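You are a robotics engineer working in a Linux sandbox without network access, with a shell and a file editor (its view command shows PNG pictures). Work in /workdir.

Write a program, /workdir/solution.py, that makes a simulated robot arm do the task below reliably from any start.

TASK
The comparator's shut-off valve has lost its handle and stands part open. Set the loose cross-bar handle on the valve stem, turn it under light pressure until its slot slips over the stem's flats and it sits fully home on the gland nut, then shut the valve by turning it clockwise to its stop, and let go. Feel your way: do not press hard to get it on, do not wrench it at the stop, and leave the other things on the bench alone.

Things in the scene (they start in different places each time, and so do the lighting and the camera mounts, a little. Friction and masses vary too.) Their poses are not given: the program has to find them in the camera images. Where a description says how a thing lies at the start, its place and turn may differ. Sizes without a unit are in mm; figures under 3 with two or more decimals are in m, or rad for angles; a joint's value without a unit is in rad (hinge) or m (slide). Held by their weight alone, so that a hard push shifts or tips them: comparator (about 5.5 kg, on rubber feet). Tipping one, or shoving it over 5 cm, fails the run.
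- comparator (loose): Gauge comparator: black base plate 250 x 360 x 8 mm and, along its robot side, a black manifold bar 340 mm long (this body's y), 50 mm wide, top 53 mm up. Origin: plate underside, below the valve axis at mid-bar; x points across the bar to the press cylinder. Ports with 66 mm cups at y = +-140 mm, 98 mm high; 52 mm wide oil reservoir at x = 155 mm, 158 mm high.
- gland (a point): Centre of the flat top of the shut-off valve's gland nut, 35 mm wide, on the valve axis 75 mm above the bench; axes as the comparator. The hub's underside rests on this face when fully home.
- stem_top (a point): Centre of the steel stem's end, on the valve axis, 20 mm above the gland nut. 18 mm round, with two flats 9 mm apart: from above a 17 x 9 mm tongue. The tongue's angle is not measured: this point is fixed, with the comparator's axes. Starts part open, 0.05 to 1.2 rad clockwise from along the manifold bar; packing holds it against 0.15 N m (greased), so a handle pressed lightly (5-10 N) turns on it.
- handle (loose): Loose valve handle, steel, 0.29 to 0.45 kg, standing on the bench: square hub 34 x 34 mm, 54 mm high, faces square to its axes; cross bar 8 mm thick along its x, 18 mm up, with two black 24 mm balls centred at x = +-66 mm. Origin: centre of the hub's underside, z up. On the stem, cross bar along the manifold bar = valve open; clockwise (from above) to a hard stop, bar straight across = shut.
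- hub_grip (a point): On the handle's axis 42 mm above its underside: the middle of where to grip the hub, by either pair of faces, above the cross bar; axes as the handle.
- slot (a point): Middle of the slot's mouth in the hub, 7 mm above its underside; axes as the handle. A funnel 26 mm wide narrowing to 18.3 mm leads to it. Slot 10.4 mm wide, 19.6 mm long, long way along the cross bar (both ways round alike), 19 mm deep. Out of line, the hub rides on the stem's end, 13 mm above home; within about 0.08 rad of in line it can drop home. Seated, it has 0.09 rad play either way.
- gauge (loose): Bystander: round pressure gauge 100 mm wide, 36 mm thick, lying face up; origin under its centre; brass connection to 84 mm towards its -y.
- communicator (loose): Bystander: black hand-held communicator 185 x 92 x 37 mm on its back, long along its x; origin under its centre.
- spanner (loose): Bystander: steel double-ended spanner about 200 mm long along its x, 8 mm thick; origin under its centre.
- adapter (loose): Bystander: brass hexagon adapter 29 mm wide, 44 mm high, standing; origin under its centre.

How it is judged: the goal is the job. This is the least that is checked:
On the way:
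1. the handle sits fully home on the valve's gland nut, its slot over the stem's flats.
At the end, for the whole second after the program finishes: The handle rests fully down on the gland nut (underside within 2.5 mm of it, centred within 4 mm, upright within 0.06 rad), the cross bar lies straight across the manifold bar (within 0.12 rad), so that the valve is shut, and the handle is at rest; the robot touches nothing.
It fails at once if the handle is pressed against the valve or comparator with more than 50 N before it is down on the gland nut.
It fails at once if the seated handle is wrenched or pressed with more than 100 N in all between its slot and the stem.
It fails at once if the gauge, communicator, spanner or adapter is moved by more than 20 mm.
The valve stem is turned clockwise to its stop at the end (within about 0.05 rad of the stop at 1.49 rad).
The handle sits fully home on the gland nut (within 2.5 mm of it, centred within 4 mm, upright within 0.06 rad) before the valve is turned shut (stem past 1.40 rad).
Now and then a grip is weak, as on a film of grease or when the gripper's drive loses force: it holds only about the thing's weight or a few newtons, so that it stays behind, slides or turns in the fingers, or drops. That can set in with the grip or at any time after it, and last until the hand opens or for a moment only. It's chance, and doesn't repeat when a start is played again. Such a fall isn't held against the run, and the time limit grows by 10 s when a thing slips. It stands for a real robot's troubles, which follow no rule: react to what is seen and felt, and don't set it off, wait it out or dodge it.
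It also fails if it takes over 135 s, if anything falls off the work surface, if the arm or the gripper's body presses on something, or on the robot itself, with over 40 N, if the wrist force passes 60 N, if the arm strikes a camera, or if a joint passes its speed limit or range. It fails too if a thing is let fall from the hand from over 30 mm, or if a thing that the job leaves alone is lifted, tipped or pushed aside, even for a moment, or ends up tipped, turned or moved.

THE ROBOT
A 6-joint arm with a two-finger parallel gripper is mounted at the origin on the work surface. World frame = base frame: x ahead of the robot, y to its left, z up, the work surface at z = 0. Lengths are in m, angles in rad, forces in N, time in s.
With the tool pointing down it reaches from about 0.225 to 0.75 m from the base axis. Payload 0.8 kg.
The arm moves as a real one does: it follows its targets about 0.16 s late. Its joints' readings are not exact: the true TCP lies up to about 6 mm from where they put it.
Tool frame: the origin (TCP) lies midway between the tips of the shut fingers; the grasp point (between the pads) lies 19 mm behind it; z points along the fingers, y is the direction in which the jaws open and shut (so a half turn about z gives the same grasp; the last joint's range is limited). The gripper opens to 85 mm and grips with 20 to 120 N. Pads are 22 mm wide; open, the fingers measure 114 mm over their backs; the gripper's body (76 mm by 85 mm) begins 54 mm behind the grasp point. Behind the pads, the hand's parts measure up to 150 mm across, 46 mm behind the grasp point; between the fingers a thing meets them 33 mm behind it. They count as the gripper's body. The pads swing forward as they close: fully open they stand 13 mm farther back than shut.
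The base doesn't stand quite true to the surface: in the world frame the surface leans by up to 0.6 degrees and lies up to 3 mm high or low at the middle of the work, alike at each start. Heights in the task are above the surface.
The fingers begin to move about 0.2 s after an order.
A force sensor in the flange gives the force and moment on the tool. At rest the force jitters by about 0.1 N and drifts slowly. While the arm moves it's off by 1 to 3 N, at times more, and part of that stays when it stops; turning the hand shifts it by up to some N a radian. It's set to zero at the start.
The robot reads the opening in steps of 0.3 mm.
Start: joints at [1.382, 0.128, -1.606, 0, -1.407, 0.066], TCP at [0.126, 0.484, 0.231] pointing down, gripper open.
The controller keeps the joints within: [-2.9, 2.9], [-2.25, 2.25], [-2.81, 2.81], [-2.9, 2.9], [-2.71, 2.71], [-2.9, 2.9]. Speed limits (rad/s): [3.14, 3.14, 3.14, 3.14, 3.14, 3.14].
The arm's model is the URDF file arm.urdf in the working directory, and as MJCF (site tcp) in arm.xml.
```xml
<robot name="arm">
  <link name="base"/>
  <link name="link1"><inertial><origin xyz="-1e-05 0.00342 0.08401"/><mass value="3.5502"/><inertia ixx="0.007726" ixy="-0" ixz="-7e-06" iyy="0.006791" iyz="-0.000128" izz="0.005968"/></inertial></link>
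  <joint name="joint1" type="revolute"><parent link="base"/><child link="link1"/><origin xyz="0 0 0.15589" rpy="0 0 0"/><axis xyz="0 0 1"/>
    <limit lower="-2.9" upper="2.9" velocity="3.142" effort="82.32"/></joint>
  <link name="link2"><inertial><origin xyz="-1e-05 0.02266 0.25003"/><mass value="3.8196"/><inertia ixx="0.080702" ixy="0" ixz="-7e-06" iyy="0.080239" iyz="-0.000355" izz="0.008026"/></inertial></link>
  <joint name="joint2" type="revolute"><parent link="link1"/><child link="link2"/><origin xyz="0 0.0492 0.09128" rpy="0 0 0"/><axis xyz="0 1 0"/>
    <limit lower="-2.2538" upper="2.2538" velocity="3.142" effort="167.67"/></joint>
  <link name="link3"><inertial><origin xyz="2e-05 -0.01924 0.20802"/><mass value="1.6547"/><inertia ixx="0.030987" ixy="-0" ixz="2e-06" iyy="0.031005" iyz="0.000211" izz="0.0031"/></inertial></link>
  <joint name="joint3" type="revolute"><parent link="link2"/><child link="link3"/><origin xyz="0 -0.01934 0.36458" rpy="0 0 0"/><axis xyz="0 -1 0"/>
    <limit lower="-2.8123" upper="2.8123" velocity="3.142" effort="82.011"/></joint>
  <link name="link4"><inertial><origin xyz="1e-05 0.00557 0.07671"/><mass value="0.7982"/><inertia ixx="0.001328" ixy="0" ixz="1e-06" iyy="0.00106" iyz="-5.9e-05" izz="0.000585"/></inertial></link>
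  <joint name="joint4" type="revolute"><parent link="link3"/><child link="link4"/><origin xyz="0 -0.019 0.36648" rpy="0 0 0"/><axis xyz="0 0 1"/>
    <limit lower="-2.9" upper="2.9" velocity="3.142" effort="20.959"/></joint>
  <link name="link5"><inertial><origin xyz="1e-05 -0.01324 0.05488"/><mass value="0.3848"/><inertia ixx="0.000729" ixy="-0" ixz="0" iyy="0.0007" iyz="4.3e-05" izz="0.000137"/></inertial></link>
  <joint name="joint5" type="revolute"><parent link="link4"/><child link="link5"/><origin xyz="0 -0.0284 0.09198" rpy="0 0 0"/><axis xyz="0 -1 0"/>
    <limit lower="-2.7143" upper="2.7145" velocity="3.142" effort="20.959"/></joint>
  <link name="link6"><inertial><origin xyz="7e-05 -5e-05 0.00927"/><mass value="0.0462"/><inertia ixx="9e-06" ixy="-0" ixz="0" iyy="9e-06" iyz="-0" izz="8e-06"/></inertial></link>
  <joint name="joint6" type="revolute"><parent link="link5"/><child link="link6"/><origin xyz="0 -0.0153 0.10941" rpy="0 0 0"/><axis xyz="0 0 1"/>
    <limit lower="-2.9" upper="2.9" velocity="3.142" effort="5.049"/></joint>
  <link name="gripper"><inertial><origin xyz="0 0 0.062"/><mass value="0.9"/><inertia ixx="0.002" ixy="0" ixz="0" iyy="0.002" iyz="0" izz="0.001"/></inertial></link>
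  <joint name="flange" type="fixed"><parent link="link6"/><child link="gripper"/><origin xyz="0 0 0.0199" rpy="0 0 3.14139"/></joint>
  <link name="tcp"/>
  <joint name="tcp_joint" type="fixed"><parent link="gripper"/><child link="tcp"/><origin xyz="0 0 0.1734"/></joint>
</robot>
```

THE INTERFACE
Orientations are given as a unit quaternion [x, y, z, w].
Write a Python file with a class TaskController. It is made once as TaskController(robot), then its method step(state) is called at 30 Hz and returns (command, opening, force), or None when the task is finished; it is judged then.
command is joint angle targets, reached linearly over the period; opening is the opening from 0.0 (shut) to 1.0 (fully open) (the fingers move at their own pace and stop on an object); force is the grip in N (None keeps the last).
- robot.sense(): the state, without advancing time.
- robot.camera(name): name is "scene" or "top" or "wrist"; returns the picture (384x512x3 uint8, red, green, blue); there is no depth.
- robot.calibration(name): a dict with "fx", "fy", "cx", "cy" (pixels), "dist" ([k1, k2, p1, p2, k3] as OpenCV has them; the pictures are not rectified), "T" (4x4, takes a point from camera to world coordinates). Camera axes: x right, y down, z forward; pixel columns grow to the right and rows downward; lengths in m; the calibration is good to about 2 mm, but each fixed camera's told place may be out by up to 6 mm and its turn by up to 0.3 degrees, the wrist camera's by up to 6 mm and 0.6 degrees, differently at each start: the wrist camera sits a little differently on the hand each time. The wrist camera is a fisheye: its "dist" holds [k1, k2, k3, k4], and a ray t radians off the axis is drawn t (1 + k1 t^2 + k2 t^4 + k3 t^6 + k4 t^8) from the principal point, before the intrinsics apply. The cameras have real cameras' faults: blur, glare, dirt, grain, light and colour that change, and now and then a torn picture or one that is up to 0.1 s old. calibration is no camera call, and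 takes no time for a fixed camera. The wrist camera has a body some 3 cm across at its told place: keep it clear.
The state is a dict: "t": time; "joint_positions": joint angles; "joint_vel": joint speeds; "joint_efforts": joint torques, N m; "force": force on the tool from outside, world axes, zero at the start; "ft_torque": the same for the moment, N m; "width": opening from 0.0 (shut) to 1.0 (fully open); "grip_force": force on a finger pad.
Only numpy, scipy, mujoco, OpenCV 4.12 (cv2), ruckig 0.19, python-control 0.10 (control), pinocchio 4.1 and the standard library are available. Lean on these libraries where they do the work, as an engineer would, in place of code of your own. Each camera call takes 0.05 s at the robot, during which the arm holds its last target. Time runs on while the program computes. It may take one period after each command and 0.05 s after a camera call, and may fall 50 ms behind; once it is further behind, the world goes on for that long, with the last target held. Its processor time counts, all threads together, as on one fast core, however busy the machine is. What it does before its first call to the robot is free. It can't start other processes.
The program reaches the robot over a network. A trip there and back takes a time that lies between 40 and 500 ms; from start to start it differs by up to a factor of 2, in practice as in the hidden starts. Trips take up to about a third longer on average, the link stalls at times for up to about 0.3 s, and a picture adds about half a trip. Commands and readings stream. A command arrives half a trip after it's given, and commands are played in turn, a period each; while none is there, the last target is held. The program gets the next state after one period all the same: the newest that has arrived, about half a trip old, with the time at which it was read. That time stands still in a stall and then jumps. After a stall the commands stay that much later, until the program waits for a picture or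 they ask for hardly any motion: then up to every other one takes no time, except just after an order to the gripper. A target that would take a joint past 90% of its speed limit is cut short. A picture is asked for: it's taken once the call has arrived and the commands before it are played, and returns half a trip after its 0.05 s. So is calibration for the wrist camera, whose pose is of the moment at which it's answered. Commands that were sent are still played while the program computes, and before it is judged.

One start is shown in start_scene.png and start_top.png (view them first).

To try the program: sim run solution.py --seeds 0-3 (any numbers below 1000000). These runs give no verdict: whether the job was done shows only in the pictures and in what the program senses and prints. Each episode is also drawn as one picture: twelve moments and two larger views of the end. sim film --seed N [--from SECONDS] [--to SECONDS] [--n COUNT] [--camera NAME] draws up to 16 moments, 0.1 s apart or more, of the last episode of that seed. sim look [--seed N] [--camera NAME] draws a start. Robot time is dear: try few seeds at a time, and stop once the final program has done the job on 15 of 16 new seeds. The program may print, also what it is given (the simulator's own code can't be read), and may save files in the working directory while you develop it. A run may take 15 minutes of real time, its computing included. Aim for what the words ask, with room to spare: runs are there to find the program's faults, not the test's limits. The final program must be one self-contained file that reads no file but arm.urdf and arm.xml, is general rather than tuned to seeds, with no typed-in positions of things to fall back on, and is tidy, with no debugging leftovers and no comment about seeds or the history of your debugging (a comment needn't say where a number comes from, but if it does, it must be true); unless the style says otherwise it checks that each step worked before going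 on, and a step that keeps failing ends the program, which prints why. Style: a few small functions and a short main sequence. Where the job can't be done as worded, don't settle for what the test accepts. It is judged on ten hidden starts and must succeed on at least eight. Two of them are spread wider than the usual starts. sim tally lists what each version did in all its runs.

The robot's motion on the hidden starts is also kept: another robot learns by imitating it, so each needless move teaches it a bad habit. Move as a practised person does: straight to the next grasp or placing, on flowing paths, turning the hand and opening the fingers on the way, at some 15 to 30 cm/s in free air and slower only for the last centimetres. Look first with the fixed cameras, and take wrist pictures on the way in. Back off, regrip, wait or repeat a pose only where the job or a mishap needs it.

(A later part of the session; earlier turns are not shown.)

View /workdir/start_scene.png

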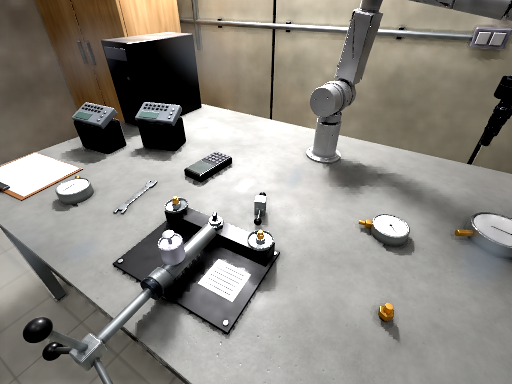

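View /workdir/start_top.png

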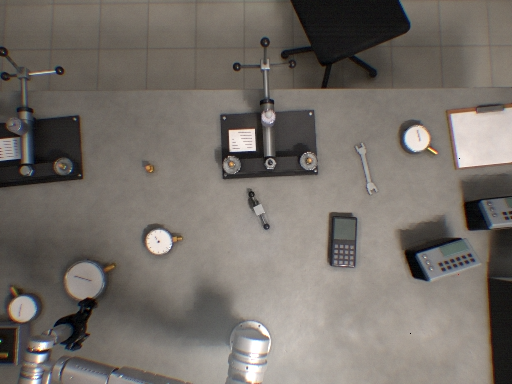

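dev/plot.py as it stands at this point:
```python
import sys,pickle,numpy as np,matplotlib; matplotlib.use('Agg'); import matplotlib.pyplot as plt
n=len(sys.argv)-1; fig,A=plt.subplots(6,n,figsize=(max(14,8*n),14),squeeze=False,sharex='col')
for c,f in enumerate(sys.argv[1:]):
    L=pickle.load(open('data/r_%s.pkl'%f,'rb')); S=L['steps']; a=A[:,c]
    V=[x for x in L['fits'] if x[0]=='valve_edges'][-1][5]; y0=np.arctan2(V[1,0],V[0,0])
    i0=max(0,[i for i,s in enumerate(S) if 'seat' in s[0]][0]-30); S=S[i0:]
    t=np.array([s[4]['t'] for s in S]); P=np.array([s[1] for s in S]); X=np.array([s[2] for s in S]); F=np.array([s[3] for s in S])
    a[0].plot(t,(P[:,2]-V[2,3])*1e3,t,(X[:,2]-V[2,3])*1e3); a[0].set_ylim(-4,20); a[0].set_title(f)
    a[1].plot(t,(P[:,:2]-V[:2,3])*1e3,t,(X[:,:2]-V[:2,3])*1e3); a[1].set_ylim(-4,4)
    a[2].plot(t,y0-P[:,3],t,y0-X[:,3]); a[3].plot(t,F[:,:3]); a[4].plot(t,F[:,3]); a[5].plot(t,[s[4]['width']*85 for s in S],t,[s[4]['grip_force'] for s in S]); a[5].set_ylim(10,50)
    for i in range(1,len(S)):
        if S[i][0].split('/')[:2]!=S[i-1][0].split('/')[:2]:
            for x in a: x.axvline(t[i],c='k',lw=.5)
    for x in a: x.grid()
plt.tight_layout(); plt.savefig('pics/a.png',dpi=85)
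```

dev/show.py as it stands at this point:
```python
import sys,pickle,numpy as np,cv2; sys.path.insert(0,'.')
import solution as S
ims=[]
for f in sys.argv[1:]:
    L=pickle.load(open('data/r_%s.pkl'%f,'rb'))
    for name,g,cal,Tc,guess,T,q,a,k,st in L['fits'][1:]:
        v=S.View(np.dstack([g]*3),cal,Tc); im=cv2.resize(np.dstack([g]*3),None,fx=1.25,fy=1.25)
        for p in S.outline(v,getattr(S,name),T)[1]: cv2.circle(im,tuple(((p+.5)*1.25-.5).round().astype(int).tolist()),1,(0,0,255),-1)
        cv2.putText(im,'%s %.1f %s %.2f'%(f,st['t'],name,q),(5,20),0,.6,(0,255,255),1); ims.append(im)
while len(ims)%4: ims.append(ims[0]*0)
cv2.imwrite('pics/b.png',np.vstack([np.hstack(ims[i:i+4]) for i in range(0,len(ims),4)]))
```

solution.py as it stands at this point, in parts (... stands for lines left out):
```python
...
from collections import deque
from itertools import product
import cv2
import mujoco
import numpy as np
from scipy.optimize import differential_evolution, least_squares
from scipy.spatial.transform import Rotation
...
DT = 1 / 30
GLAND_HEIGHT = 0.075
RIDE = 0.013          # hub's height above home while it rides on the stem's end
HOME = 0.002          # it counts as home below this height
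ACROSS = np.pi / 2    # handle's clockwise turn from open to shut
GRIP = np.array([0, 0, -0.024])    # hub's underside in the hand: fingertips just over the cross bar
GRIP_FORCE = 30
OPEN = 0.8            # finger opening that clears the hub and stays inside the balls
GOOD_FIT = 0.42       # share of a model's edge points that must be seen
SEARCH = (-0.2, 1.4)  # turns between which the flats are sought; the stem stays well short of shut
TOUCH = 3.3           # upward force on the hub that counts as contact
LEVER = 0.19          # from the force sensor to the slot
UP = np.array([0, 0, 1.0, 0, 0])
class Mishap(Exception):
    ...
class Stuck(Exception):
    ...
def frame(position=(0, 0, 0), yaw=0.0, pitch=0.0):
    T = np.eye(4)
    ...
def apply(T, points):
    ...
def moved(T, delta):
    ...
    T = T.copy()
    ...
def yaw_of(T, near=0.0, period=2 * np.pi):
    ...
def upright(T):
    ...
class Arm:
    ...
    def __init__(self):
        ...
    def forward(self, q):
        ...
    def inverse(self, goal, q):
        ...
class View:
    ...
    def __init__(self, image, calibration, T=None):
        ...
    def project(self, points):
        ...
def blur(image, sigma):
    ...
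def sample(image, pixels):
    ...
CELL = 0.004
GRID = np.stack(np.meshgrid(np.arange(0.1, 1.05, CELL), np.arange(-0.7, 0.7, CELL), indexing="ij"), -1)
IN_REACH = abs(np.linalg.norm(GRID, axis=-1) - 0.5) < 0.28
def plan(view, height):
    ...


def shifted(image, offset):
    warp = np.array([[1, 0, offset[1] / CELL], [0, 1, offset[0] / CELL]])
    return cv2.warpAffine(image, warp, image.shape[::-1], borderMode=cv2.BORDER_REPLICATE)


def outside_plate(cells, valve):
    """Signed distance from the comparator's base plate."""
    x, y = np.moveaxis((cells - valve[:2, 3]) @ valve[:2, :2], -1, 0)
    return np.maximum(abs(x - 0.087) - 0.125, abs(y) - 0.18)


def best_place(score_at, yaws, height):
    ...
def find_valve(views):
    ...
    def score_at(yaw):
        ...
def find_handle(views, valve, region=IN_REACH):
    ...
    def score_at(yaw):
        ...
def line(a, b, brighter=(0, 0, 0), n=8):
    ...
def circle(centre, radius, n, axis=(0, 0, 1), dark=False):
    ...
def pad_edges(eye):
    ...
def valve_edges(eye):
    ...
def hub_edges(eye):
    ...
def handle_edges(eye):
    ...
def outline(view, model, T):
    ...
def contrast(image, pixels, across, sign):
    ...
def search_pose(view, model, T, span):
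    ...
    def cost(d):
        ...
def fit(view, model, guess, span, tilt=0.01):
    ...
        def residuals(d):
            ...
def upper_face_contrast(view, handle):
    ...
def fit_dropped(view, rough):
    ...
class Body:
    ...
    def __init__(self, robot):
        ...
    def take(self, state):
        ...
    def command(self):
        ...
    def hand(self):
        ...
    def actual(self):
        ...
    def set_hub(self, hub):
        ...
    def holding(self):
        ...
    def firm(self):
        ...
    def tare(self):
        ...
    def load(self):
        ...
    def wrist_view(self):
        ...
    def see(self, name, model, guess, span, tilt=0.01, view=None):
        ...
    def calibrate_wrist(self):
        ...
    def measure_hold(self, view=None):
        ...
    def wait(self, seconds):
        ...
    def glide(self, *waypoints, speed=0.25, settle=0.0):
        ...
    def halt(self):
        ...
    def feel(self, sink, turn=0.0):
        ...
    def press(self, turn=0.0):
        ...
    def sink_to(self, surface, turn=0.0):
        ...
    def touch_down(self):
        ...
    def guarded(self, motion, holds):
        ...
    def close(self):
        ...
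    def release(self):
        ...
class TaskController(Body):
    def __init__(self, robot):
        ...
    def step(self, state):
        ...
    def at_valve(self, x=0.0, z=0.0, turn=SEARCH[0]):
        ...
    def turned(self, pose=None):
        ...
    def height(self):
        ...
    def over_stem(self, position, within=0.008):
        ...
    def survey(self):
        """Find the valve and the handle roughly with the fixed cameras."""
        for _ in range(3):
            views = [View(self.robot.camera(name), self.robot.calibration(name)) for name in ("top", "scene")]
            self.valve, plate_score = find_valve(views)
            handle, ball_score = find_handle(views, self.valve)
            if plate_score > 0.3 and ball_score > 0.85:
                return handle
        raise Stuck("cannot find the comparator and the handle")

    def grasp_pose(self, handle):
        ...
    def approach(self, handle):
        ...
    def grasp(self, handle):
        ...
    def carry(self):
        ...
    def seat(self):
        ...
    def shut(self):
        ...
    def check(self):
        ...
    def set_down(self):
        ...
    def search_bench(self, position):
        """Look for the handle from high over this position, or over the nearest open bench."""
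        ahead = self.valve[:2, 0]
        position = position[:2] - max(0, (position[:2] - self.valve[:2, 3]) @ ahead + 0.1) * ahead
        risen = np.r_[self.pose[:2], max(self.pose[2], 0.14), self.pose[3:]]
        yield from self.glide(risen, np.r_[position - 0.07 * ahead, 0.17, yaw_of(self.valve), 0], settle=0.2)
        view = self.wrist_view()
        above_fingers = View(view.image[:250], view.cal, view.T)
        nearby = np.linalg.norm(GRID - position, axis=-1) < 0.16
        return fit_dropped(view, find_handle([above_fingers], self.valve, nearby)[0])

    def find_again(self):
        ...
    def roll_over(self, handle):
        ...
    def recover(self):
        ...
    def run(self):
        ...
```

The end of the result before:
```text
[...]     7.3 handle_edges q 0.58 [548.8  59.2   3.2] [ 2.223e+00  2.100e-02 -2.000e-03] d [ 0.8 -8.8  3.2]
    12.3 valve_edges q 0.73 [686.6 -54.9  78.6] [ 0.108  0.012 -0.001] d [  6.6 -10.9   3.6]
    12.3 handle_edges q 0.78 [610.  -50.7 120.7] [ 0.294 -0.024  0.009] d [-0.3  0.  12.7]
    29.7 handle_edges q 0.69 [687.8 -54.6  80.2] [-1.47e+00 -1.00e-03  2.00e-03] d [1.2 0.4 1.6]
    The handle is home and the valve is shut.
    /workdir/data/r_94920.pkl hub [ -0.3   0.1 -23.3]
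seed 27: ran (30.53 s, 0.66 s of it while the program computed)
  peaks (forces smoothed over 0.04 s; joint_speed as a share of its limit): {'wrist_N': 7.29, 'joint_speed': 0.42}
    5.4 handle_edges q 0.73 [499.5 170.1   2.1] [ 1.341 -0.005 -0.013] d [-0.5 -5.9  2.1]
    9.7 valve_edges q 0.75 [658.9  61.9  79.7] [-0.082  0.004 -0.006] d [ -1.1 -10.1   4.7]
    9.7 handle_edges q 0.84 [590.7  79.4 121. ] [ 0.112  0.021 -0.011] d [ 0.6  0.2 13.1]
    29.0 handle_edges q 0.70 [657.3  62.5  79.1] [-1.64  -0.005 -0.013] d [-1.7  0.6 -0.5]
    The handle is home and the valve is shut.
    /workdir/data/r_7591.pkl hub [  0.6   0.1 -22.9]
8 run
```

```bash
cd /workdir; cat > dev/v12.py <<'E'
import pickle,glob,sys; sys.path.insert(0,'.')
from solution import *
np.set_printoptions(precision=3,suppress=True)
for f in sorted(glob.glob('data/r_*')):
    L=pickle.load(open(f,'rb')); fx=[x for x in L['views'] if len(x[1]['dist'])==5]
    for k in range(0,len(fx),2):
        vs=[View(*x) for x in fx[k:k+2]]; V,a=find_valve(vs); H,b=find_handle(vs,V)
        tv=[x for x in L['fits'] if x[0]=='valve_edges']; 
        print(f,'%.2f %.2f'%(a,b),V[:2,3],H[:2,3],*(((tv[0][5]-V)[:2,3],round(yaw_of(tv[0][5])-yaw_of(V),3),(L['fits'][1][5]-H)[:2,3]) if tv else ()))
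    if '85183' in f: cv2.imwrite('pics/b.png',cv2.resize(np.hstack([x[0] for x in fx[:2]])[...,::-1],None,fx=1.8,fy=1.8))
E
python3 dev/v12.py; python3 dev/plot.py 58994 94920 7591
```

View /workdir/pics/b.png

View /workdir/pics/a.png

```text
data/r_11376.pkl 0.74 1.44 [ 0.696 -0.052] [0.44  0.172] [-0.003 -0.004] -0.015 [-0.002 -0.007]
data/r_2089.pkl 0.59 1.44 [0.648 0.076] [0.532 0.2  ] [ 0.011 -0.015] 0.071 [ 0.002 -0.006]
data/r_29198.pkl 0.49 1.44 [0.628 0.012] [ 0.468 -0.048] [0.01  0.003] -0.047 [-0.002 -0.008]
data/r_51666.pkl 0.74 1.45 [0.596 0.076] [0.428 0.136] [-0.002 -0.004] -0.006 [-0.005 -0.007]
data/r_52739.pkl 0.65 1.39 [0.588 0.112] [0.428 0.036] [ 0.006 -0.007] 0.02 [ 0.004 -0.004]
data/r_55240.pkl 0.82 1.40 [ 0.656 -0.008] [0.536 0.096] [-0.005 -0.007] 0.002 [-0.003 -0.007]
data/r_55486.pkl 0.74 1.31 [ 0.664 -0.016] [0.444 0.08 ] [ 0.002 -0.005] -0.004 [-0.002 -0.001]
data/r_58994.pkl 0.64 1.42 [ 0.712 -0.088] [ 0.464 -0.064] [-0.002 -0.002] 0.012 [ 0.002 -0.007]
data/r_59061.pkl 0.50 1.40 [0.668 0.124] [0.516 0.06 ] [-0.003 -0.003] -0.001 [-0.002 -0.006]
data/r_68928.pkl 0.76 1.43 [ 0.66  -0.028] [0.468 0.032] [ 0.001 -0.002] -0.016 [-0.004 -0.003]
data/r_70112.pkl 0.68 1.35 [0.628 0.104] [0.476 0.076] [ 0.004 -0.004] -0.009 [ 0.006 -0.008]
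data/r_7591.pkl 0.53 1.29 [0.66  0.072] [0.5   0.176] [-0.001 -0.01 ] 0.018 [-0.    -0.006]
data/r_78515.pkl 0.77 1.31 [ 0.66  -0.024] [ 0.476 -0.152] [ 0.002 -0.003] -0.004 [-0.006 -0.003]
data/r_79864.pkl 0.57 1.44 [ 0.652 -0.12 ] [0.548 0.08 ] [ 0.009 -0.016] 0.035 [ 0.004 -0.011]
data/r_84092.pkl 0.67 1.14 [0.584 0.016] [ 0.412 -0.14 ] [ 0.015 -0.005] -0.018 [-0.    -0.011]
data/r_85183.pkl 0.67 0.81 [ 0.548 -0.116] [ 0.504 -0.192]
data/r_85183.pkl 0.66 0.76 [ 0.548 -0.116] [ 0.504 -0.192]
data/r_85183.pkl 0.67 0.77 [ 0.548 -0.116] [ 0.504 -0.192]
data/r_9145.pkl 0.61 1.19 [ 0.668 -0.068] [0.416 0.056] [ 0.01 -0.01] 0.015 [ 0.005 -0.004]
data/r_92853.pkl 0.70 1.40 [0.624 0.032] [0.476 0.004] [ 0.001 -0.007] -0.007 [-0.001 -0.011]
data/r_94920.pkl 0.75 1.42 [ 0.68  -0.044] [0.548 0.068] [ 0.007 -0.011] 0.008 [ 0.001 -0.009]
data/r_95340.pkl 0.71 1.28 [ 0.624 -0.068] [ 0.388 -0.176] [ 0.002 -0.011] 0.022 [-0.005 -0.007]
data/r_99870.pkl 0.79 1.15 [ 0.664 -0.036] [ 0.516 -0.088] [ 0.004 -0.012] 0.009 [-0.001 -0.009]
```

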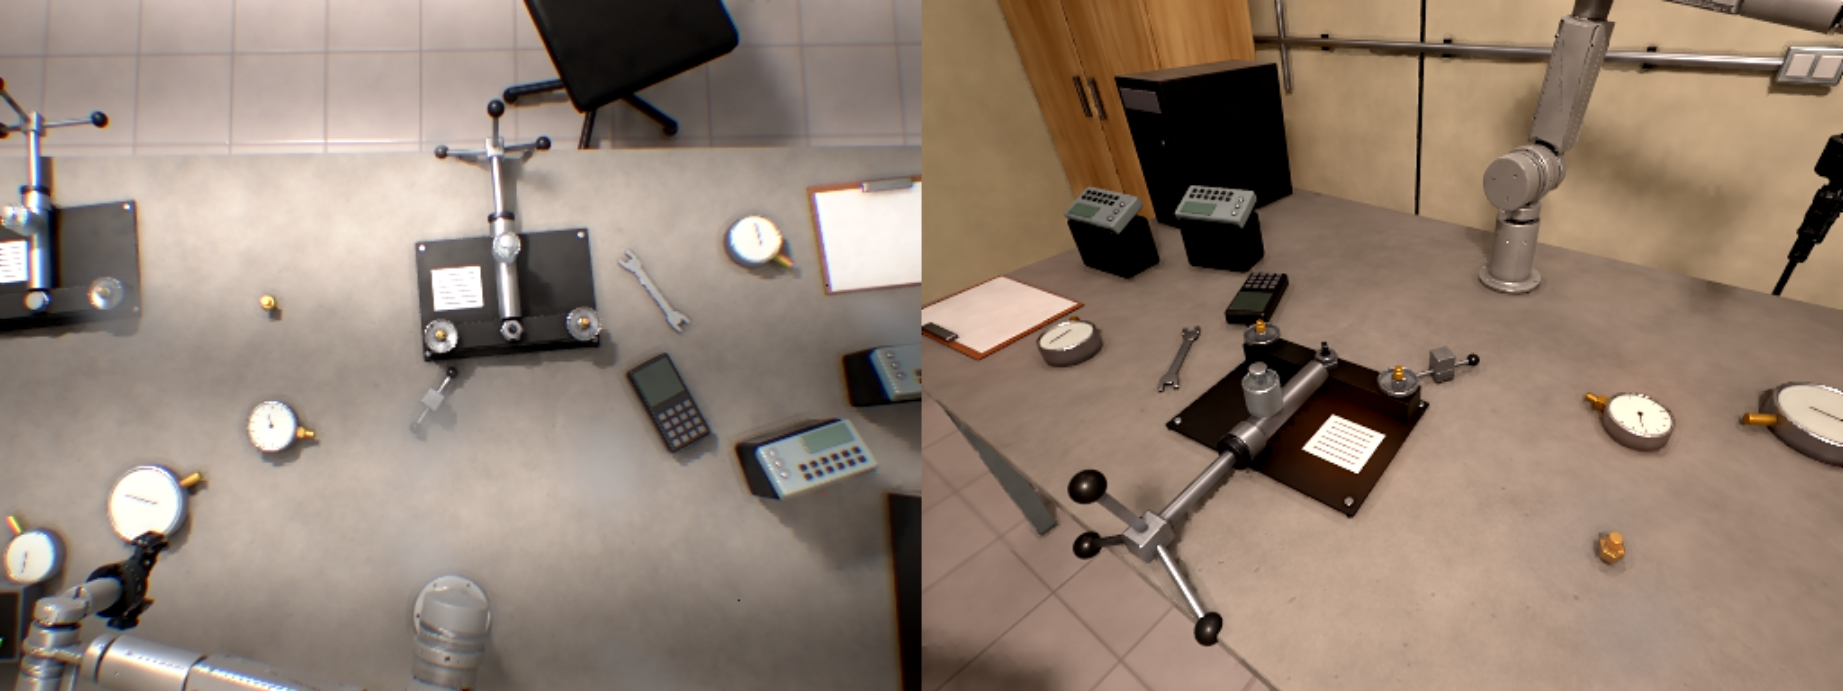

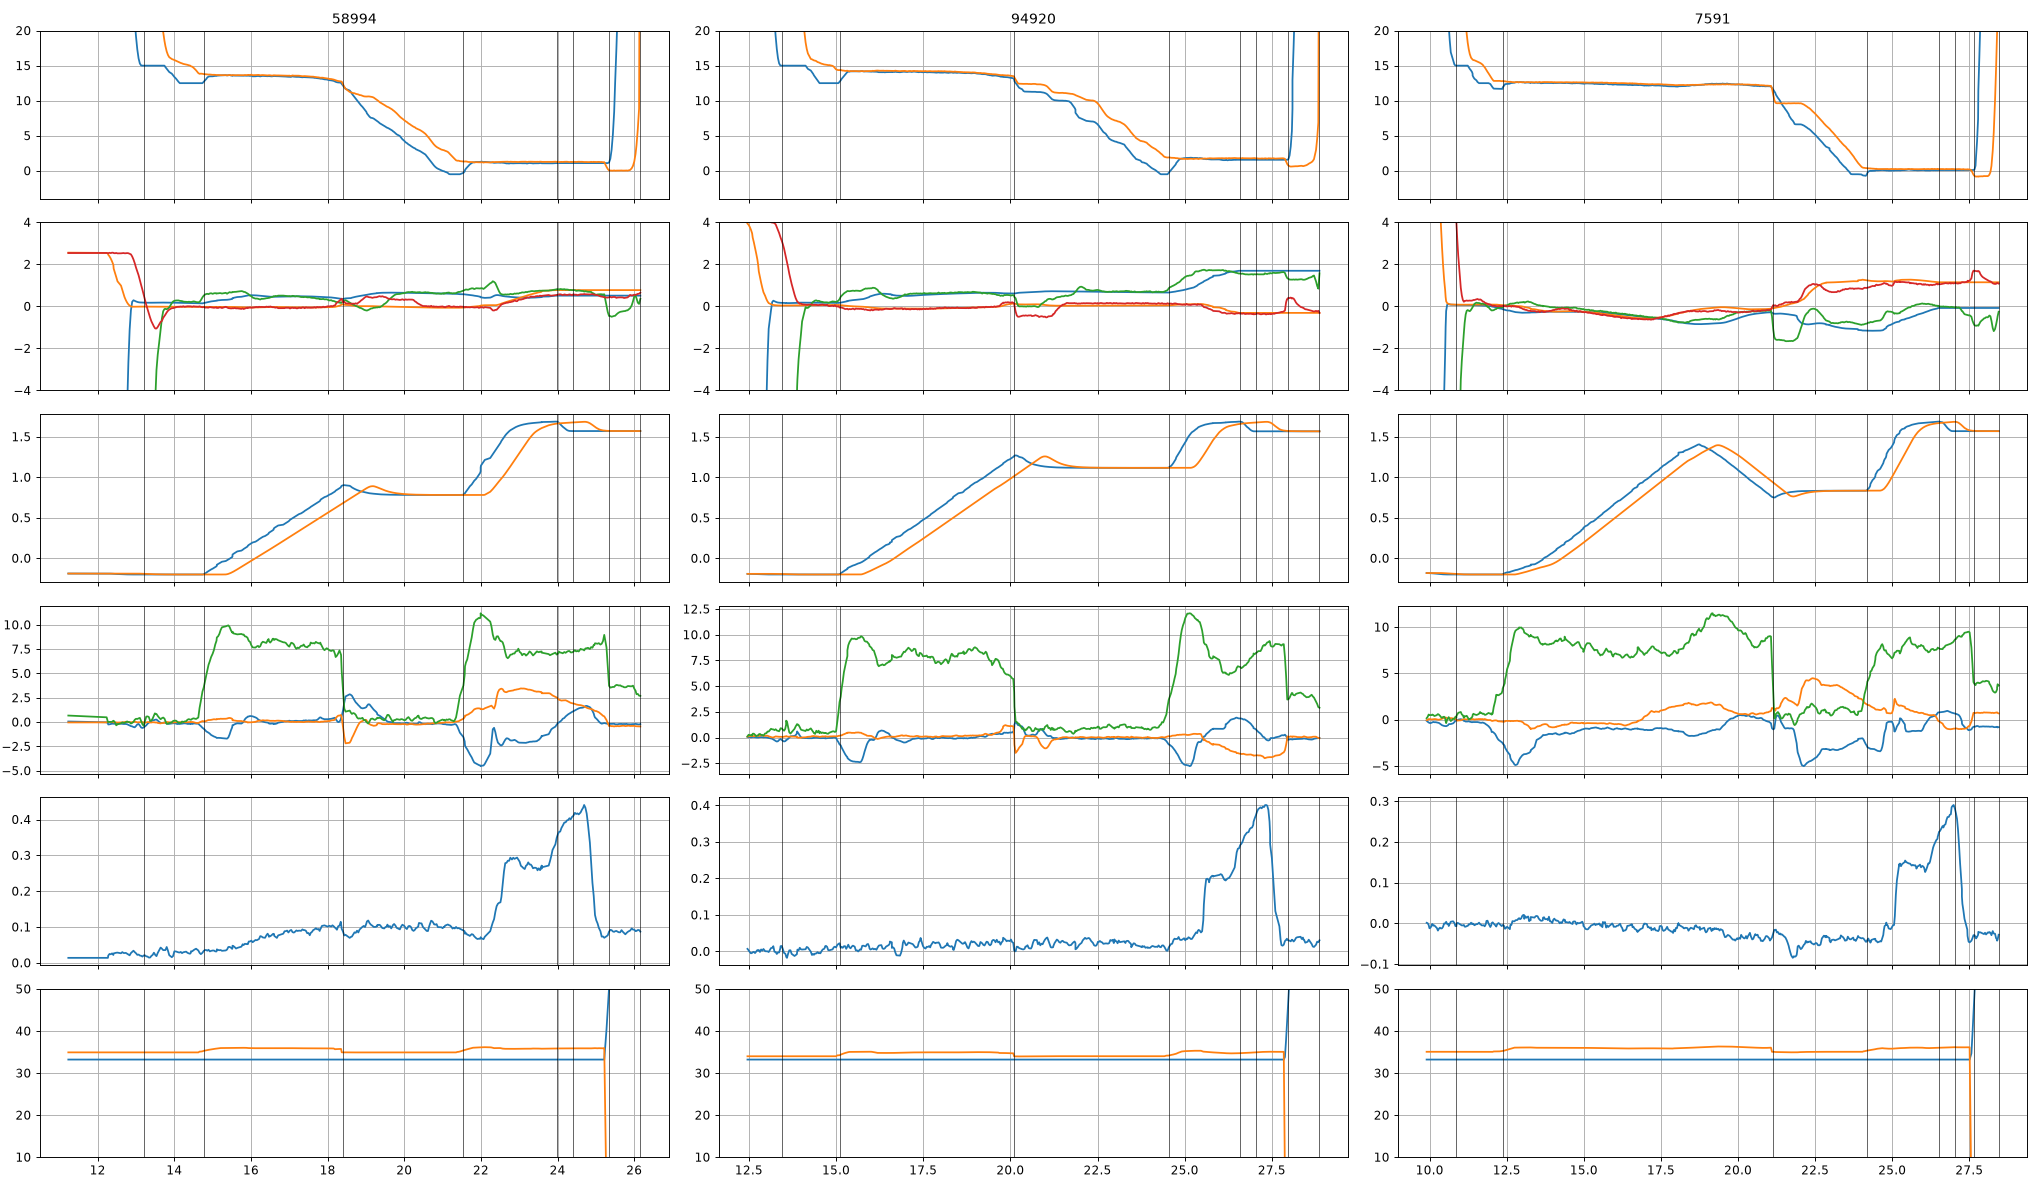

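```bash
cd /workdir; python3 - <<'E'
s=open('solution.py').read()
def between(a,b,new):
    global s
    i=s.index(a); j=s.index(b,i) if b else len(s); s=s[:i]+new+s[j:]
def rep(a,b):
    global s
    assert a in s,a
    s=s.replace(a,b)
between('def outside_plate','# ------','''def outside_box(cells, valve, centre=(0.087, 0), half=(0.125, 0.18)):
    """Signed distance from a rectangle on the comparator, by default its base plate."""
    d = abs((cells - valve[:2, 3]) @ valve[:2, :2] - centre) - half
    return np.maximum(d[..., 0], d[..., 1])


def peaks(score_at, yaws, height, count=1):
    """The best few (score, frame) within reach, some cm apart, from the maps score_at(yaw)."""
    scores = np.array([score_at(yaw) for yaw in yaws])
    best, found = scores.max(0) * IN_REACH, []
    for _ in range(count):
        i, j = np.unravel_index(best.argmax(), best.shape)
        found.append((best[i, j], frame([*GRID[i, j], height], yaws[scores[:, i, j].argmax()])))
        best[np.linalg.norm(GRID - GRID[i, j], axis=-1) < 0.025] = 0
    return found


def find_valve(views):
    """Match the outlines of the black base plate and its white label. Returns (score, frame)."""
    image = 0
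    for view in views:
        p = plan(view, 0.008)
        p -= blur(p, 25)
        image += np.clip(p / p[IN_REACH].std(), -2, 2) / len(views)
    patch = (np.moveaxis(np.indices((151, 151)), 0, -1) - 75) * CELL
    low = np.linalg.norm(patch, axis=-1) < 0.3

    def score_at(yaw):
        valve = frame(yaw=yaw)
        plate, label = outside_box(patch, valve), outside_box(patch, valve, (0.106, 0.1), (0.043, 0.05))
        kernel = np.sign(plate) * (abs(plate) < 0.016) * (patch @ valve[:2, 0] > 0.04)    # the manifold hides the rest
        kernel -= np.sign(label) * (abs(label) < 0.012)
        return cv2.filter2D(image, -1, (kernel / abs(kernel).sum()).astype(np.float32))

    return peaks(score_at, np.arange(-1.0, 1.01, 0.04), GLAND_HEIGHT)[0]


def dark_spots(view, valve, region):
    """Plan of round dark spots of a ball's size, with the comparator and what it hides painted out."""
    p = plan(view, 0.018)
    sight_line = GRID + (view.T[:2, 3] - GRID) * 0.04 / view.T[2, 3]
    hidden = np.minimum(outside_box(GRID, valve), outside_box(sight_line, valve)) < 0.002
    p = blur(np.where(hidden, np.median(p[region & ~hidden]), p), 1.2)
    ring = np.sort([shifted(p, 0.022 * frame(yaw=k * np.pi / 6)[:2, 0]) for k in range(12)], 0)
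    dark = np.maximum(ring[1:4].mean(0) - p, 0) * ~hidden
    dark = np.minimum(dark / (np.percentile(dark[IN_REACH], 99.9) + 1e-6), 1.5)
    return blur(cv2.dilate(dark, np.ones((3, 3))), 1)


def edge_support(view, handle):
    """How well the handle's edges show, allowing the picture to be a few pixels out."""
    _, pixels, normals, sign = outline(view, handle_edges, handle)
    shifts = np.array(list(product(np.arange(-3, 3.1, 0.5), repeat=2)))[:, None]
    return np.tanh(contrast(np.log(blur(view.gray, 0.7) + 12), pixels + shifts, normals, sign) / 0.2).mean(1).max()


def find_handle(views, valve, region=IN_REACH):
    """Of the pairs of dark spots 132 mm apart, take the most like the handle. Returns (score, frame)."""
    spots = np.mean([dark_spots(view, valve, region) for view in views], 0)

    def score_at(yaw):
        ball = 0.066 * frame(yaw=yaw)[:2, 1]
        return np.sqrt(shifted(spots, ball) * shifted(spots, -ball)) * region

    pairs = peaks(score_at, np.arange(0, np.pi, 0.06), 0.0, 12)
    rated = [(score + 2 * np.mean([edge_support(view, T) for view in views]), T) for score, T in pairs]
    global DBG; DBG=list(zip([p[0] for p in pairs],rated))
    return max(rated, key=lambda pair: pair[0])


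''')
rep("    low = np.linalg.norm(patch, axis=-1) < 0.3\n","")
rep("self.valve, plate_score = find","plate_score, self.valve = find")
rep("handle, ball_score = find","handle_score, handle = find")
rep("ball_score > 0.85","handle_score > 0.9")
rep("nearby)[0])","nearby)[1])")
open('solution.py','w').write(s)
E
cat > dev/v12.py <<'E'
import pickle,glob,sys,time; sys.path.insert(0,'.')
import solution as S
from solution import *
np.set_printoptions(precision=3,suppress=True)
def rep(f,vs,tv=None,th=None):
    t=time.time(); a,V=find_valve(vs); b,H=find_handle(vs,V); t=time.time()-t
    D=getattr(S,'DBG',[]); me=[d for d in D if d[1][1] is H]; o=sorted([d for d in D if np.linalg.norm((d[1][1]-H)[:2,3])>.04],key=lambda d:-d[1][0])
    print(f[5:],'%.1fs %.2f %.2f'%(t,a,b),'(%.2f) next %.2f (%.2f)'%(me[0][0],o[0][1][0],o[0][0]) if D else '',H[:2,3],*(((tv-V)[:2,3],round(yaw_of(tv)-yaw_of(V),3),(th-H)[:2,3]) if tv is not None else ()))
for f in sorted(glob.glob('data/r_*')):
    L=pickle.load(open(f,'rb')); fx=[x for x in L['views'] if len(x[1]['dist'])==5]
    tv=[x for x in L['fits'] if x[0]=='valve_edges']
    for k in range(0,len(fx),2): rep(f,[View(*x) for x in fx[k:k+2]],*((tv[0][5],L['fits'][1][5]) if tv else ()))
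for f in sorted(glob.glob('data/p0_*')):
    d=pickle.load(open(f,'rb')); rep(f,[View(d[c],d[c+'_cal']) for c in('top','scene')])
for f in (9145,92853,11376,79864):
    L=pickle.load(open('data/r_%s.pkl'%f,'rb')); V=[x for x in L['fits'] if x[0]=='valve_edges'][0][5]
    for i,(im,cal,T) in enumerate(L['views']):
        if im.shape[0]<384:
            v=View(*L['views'][i-1]); near=np.linalg.norm(GRID-(T[:2,3]-.01*V[:2,0]),axis=-1)<.16
            sc,R=find_handle([View(v.image[:250],cal,T)],V,near); H=fit_dropped(v,R); print(f,R[:2,3],round(sc,2),None if H is None else (H[:3,3],H[:3,2]))
E
python3 dev/v12.py
```

```text
r_11376.pkl 1.1s 0.86 3.26 (1.45) next 1.75 (0.59) [0.44  0.168] [-0.007 -0.008] 0.005 [-0.002 -0.003]
r_2089.pkl 1.1s 0.76 3.25 (1.44) next 1.96 (0.90) [0.532 0.2  ] [ 0.003 -0.007] 0.021 [ 0.002 -0.006]
r_29198.pkl 0.8s 0.51 3.27 (1.47) next 1.85 (0.48) [ 0.468 -0.048] [ 0.002 -0.001] -0.007 [-0.002 -0.008]
r_51666.pkl 1.0s 0.80 2.90 (1.45) next 1.78 (0.57) [0.428 0.136] [-0.006 -0.004] -0.016 [-0.005 -0.007]
r_52739.pkl 1.0s 0.92 3.25 (1.47) next 1.72 (0.41) [0.428 0.036] [ 0.002 -0.003] -0.01 [ 0.004 -0.004]
r_55240.pkl 0.9s 0.90 3.17 (1.41) next 1.65 (0.40) [0.536 0.096] [-0.005 -0.007] 0.002 [-0.003 -0.007]
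r_55486.pkl 0.9s 0.88 3.09 (1.37) next 1.70 (0.44) [0.44 0.08] [ 0.002 -0.005] 0.006 [ 0.002 -0.001]
r_58994.pkl 0.8s 0.85 3.29 (1.46) next 1.99 (0.57) [ 0.468 -0.064] [-0.002 -0.002] 0.012 [-0.002 -0.007]
r_59061.pkl 0.8s 0.72 3.04 (1.41) next 2.32 (0.78) [0.516 0.06 ] [-0.007 -0.003] -0.011 [-0.002 -0.006]
r_68928.pkl 1.2s 0.93 3.11 (1.44) next 1.89 (0.53) [0.464 0.032] [-0.003 -0.002] -0.026 [ 0.    -0.003]
r_70112.pkl 1.2s 0.87 2.94 (1.36) next 2.10 (0.67) [0.476 0.076] [ 0.004 -0.004] -0.009 [ 0.006 -0.008]
r_7591.pkl 1.1s 0.74 3.03 (1.28) next 1.91 (0.86) [0.5   0.176] [-0.005 -0.006] -0.002 [-0.    -0.006]
r_78515.pkl 1.1s 0.91 2.90 (1.29) next 1.89 (0.77) [ 0.476 -0.152] [-0.002  0.001] -0.024 [-0.006 -0.003]
r_79864.pkl 1.2s 0.80 3.23 (1.46) next 2.07 (0.64) [0.548 0.08 ] [-0.003 -0.008] -0.015 [ 0.004 -0.011]
r_84092.pkl 1.2s 0.98 2.87 (1.13) next 1.93 (0.83) [ 0.408 -0.144] [ 0.003 -0.001] -0.028 [ 0.004 -0.007]
r_85183.pkl 1.2s 0.92 2.22 (0.71) next 1.89 (0.55) [ 0.376 -0.404]
r_85183.pkl 1.1s 0.86 2.07 (0.60) next 1.86 (0.54) [ 0.372 -0.408]
r_85183.pkl 0.9s 0.88 2.03 (0.60) next 1.82 (0.47) [ 0.372 -0.408]
r_9145.pkl 0.8s 0.73 2.30 (1.16) next 1.64 (0.59) [0.416 0.056] [ 0.002 -0.006] 0.005 [ 0.005 -0.004]
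r_92853.pkl 0.8s 0.90 3.02 (1.44) next 1.94 (0.61) [0.476 0.004] [-0.003 -0.007] 0.003 [-0.001 -0.011]
r_94920.pkl 0.9s 0.80 2.68 (0.94) next 1.96 (0.75) [0.544 0.068] [-0.001 -0.007] -0.012 [ 0.005 -0.009]
r_95340.pkl 0.9s 0.87 2.99 (1.28) next 1.84 (0.65) [ 0.388 -0.176] [-0.002 -0.003] -0.018 [-0.005 -0.007]
r_99870.pkl 0.8s 0.99 2.95 (1.23) next 1.47 (0.42) [ 0.516 -0.088] [ 0.004 -0.012] 0.009 [-0.001 -0.009]
p0_101661912.pkl 0.9s 0.93 2.87 (1.28) next 1.82 (0.67) [ 0.476 -0.152]
p0_103186626.pkl 0.9s 0.87 2.96 (1.26) next 1.81 (0.63) [ 0.388 -0.176]
p0_104676652.pkl 0.8s 0.87 3.09 (1.37) next 1.71 (0.43) [0.44 0.08]
p0_110487413.pkl 0.9s 0.87 2.56 (1.08) next 1.75 (0.46) [0.428 0.016]
p0_113297705.pkl 0.8s 0.95 2.99 (1.43) next 2.03 (0.63) [0.476 0.004]
p0_133500845.pkl 0.8s 0.80 2.90 (1.45) next 1.77 (0.56) [0.428 0.136]
p0_135731640.pkl 0.8s 0.72 2.48 (1.23) next 1.74 (0.63) [0.416 0.056]
p0_30342595.pkl 1.0s 0.71 3.04 (1.42) next 2.29 (0.76) [0.516 0.06 ]
p0_65781601.pkl 1.0s 0.90 3.19 (1.43) next 1.61 (0.56) [0.536 0.096]
p0_68974705.pkl 0.9s 0.95 3.11 (1.45) next 1.89 (0.52) [0.464 0.032]
p0_72758423.pkl 1.0s 0.73 3.10 (1.35) next 1.99 (0.59) [ 0.436 -0.012]
p0_77770116.pkl 0.8s 0.86 3.25 (1.45) next 1.74 (0.58) [0.44  0.168]
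p0_83582789.pkl 1.1s 0.88 2.95 (1.35) next 2.09 (0.65) [0.476 0.076]
p0_98643638.pkl 1.1s 0.92 3.25 (1.47) next 1.73 (0.41) [0.428 0.036]
9145 [ 0.524 -0.108] 2.39 (array([ 0.514, -0.127,  0.019]), array([ 0.286,  0.958, -0.004]))
92853 [0.556 0.064] 2.49 (array([0.541, 0.063, 0.018]), array([ 0.956, -0.244,  0.163]))
11376 [ 0.596 -0.06 ] 2.69 (array([ 0.609, -0.064,  0.017]), array([-0.876,  0.483, -0.005]))
79864 [0.56 0.  ] 2.85 (array([0.563, 0.002, 0.001]), array([ 0.011, -0.002,  1.   ]))
```

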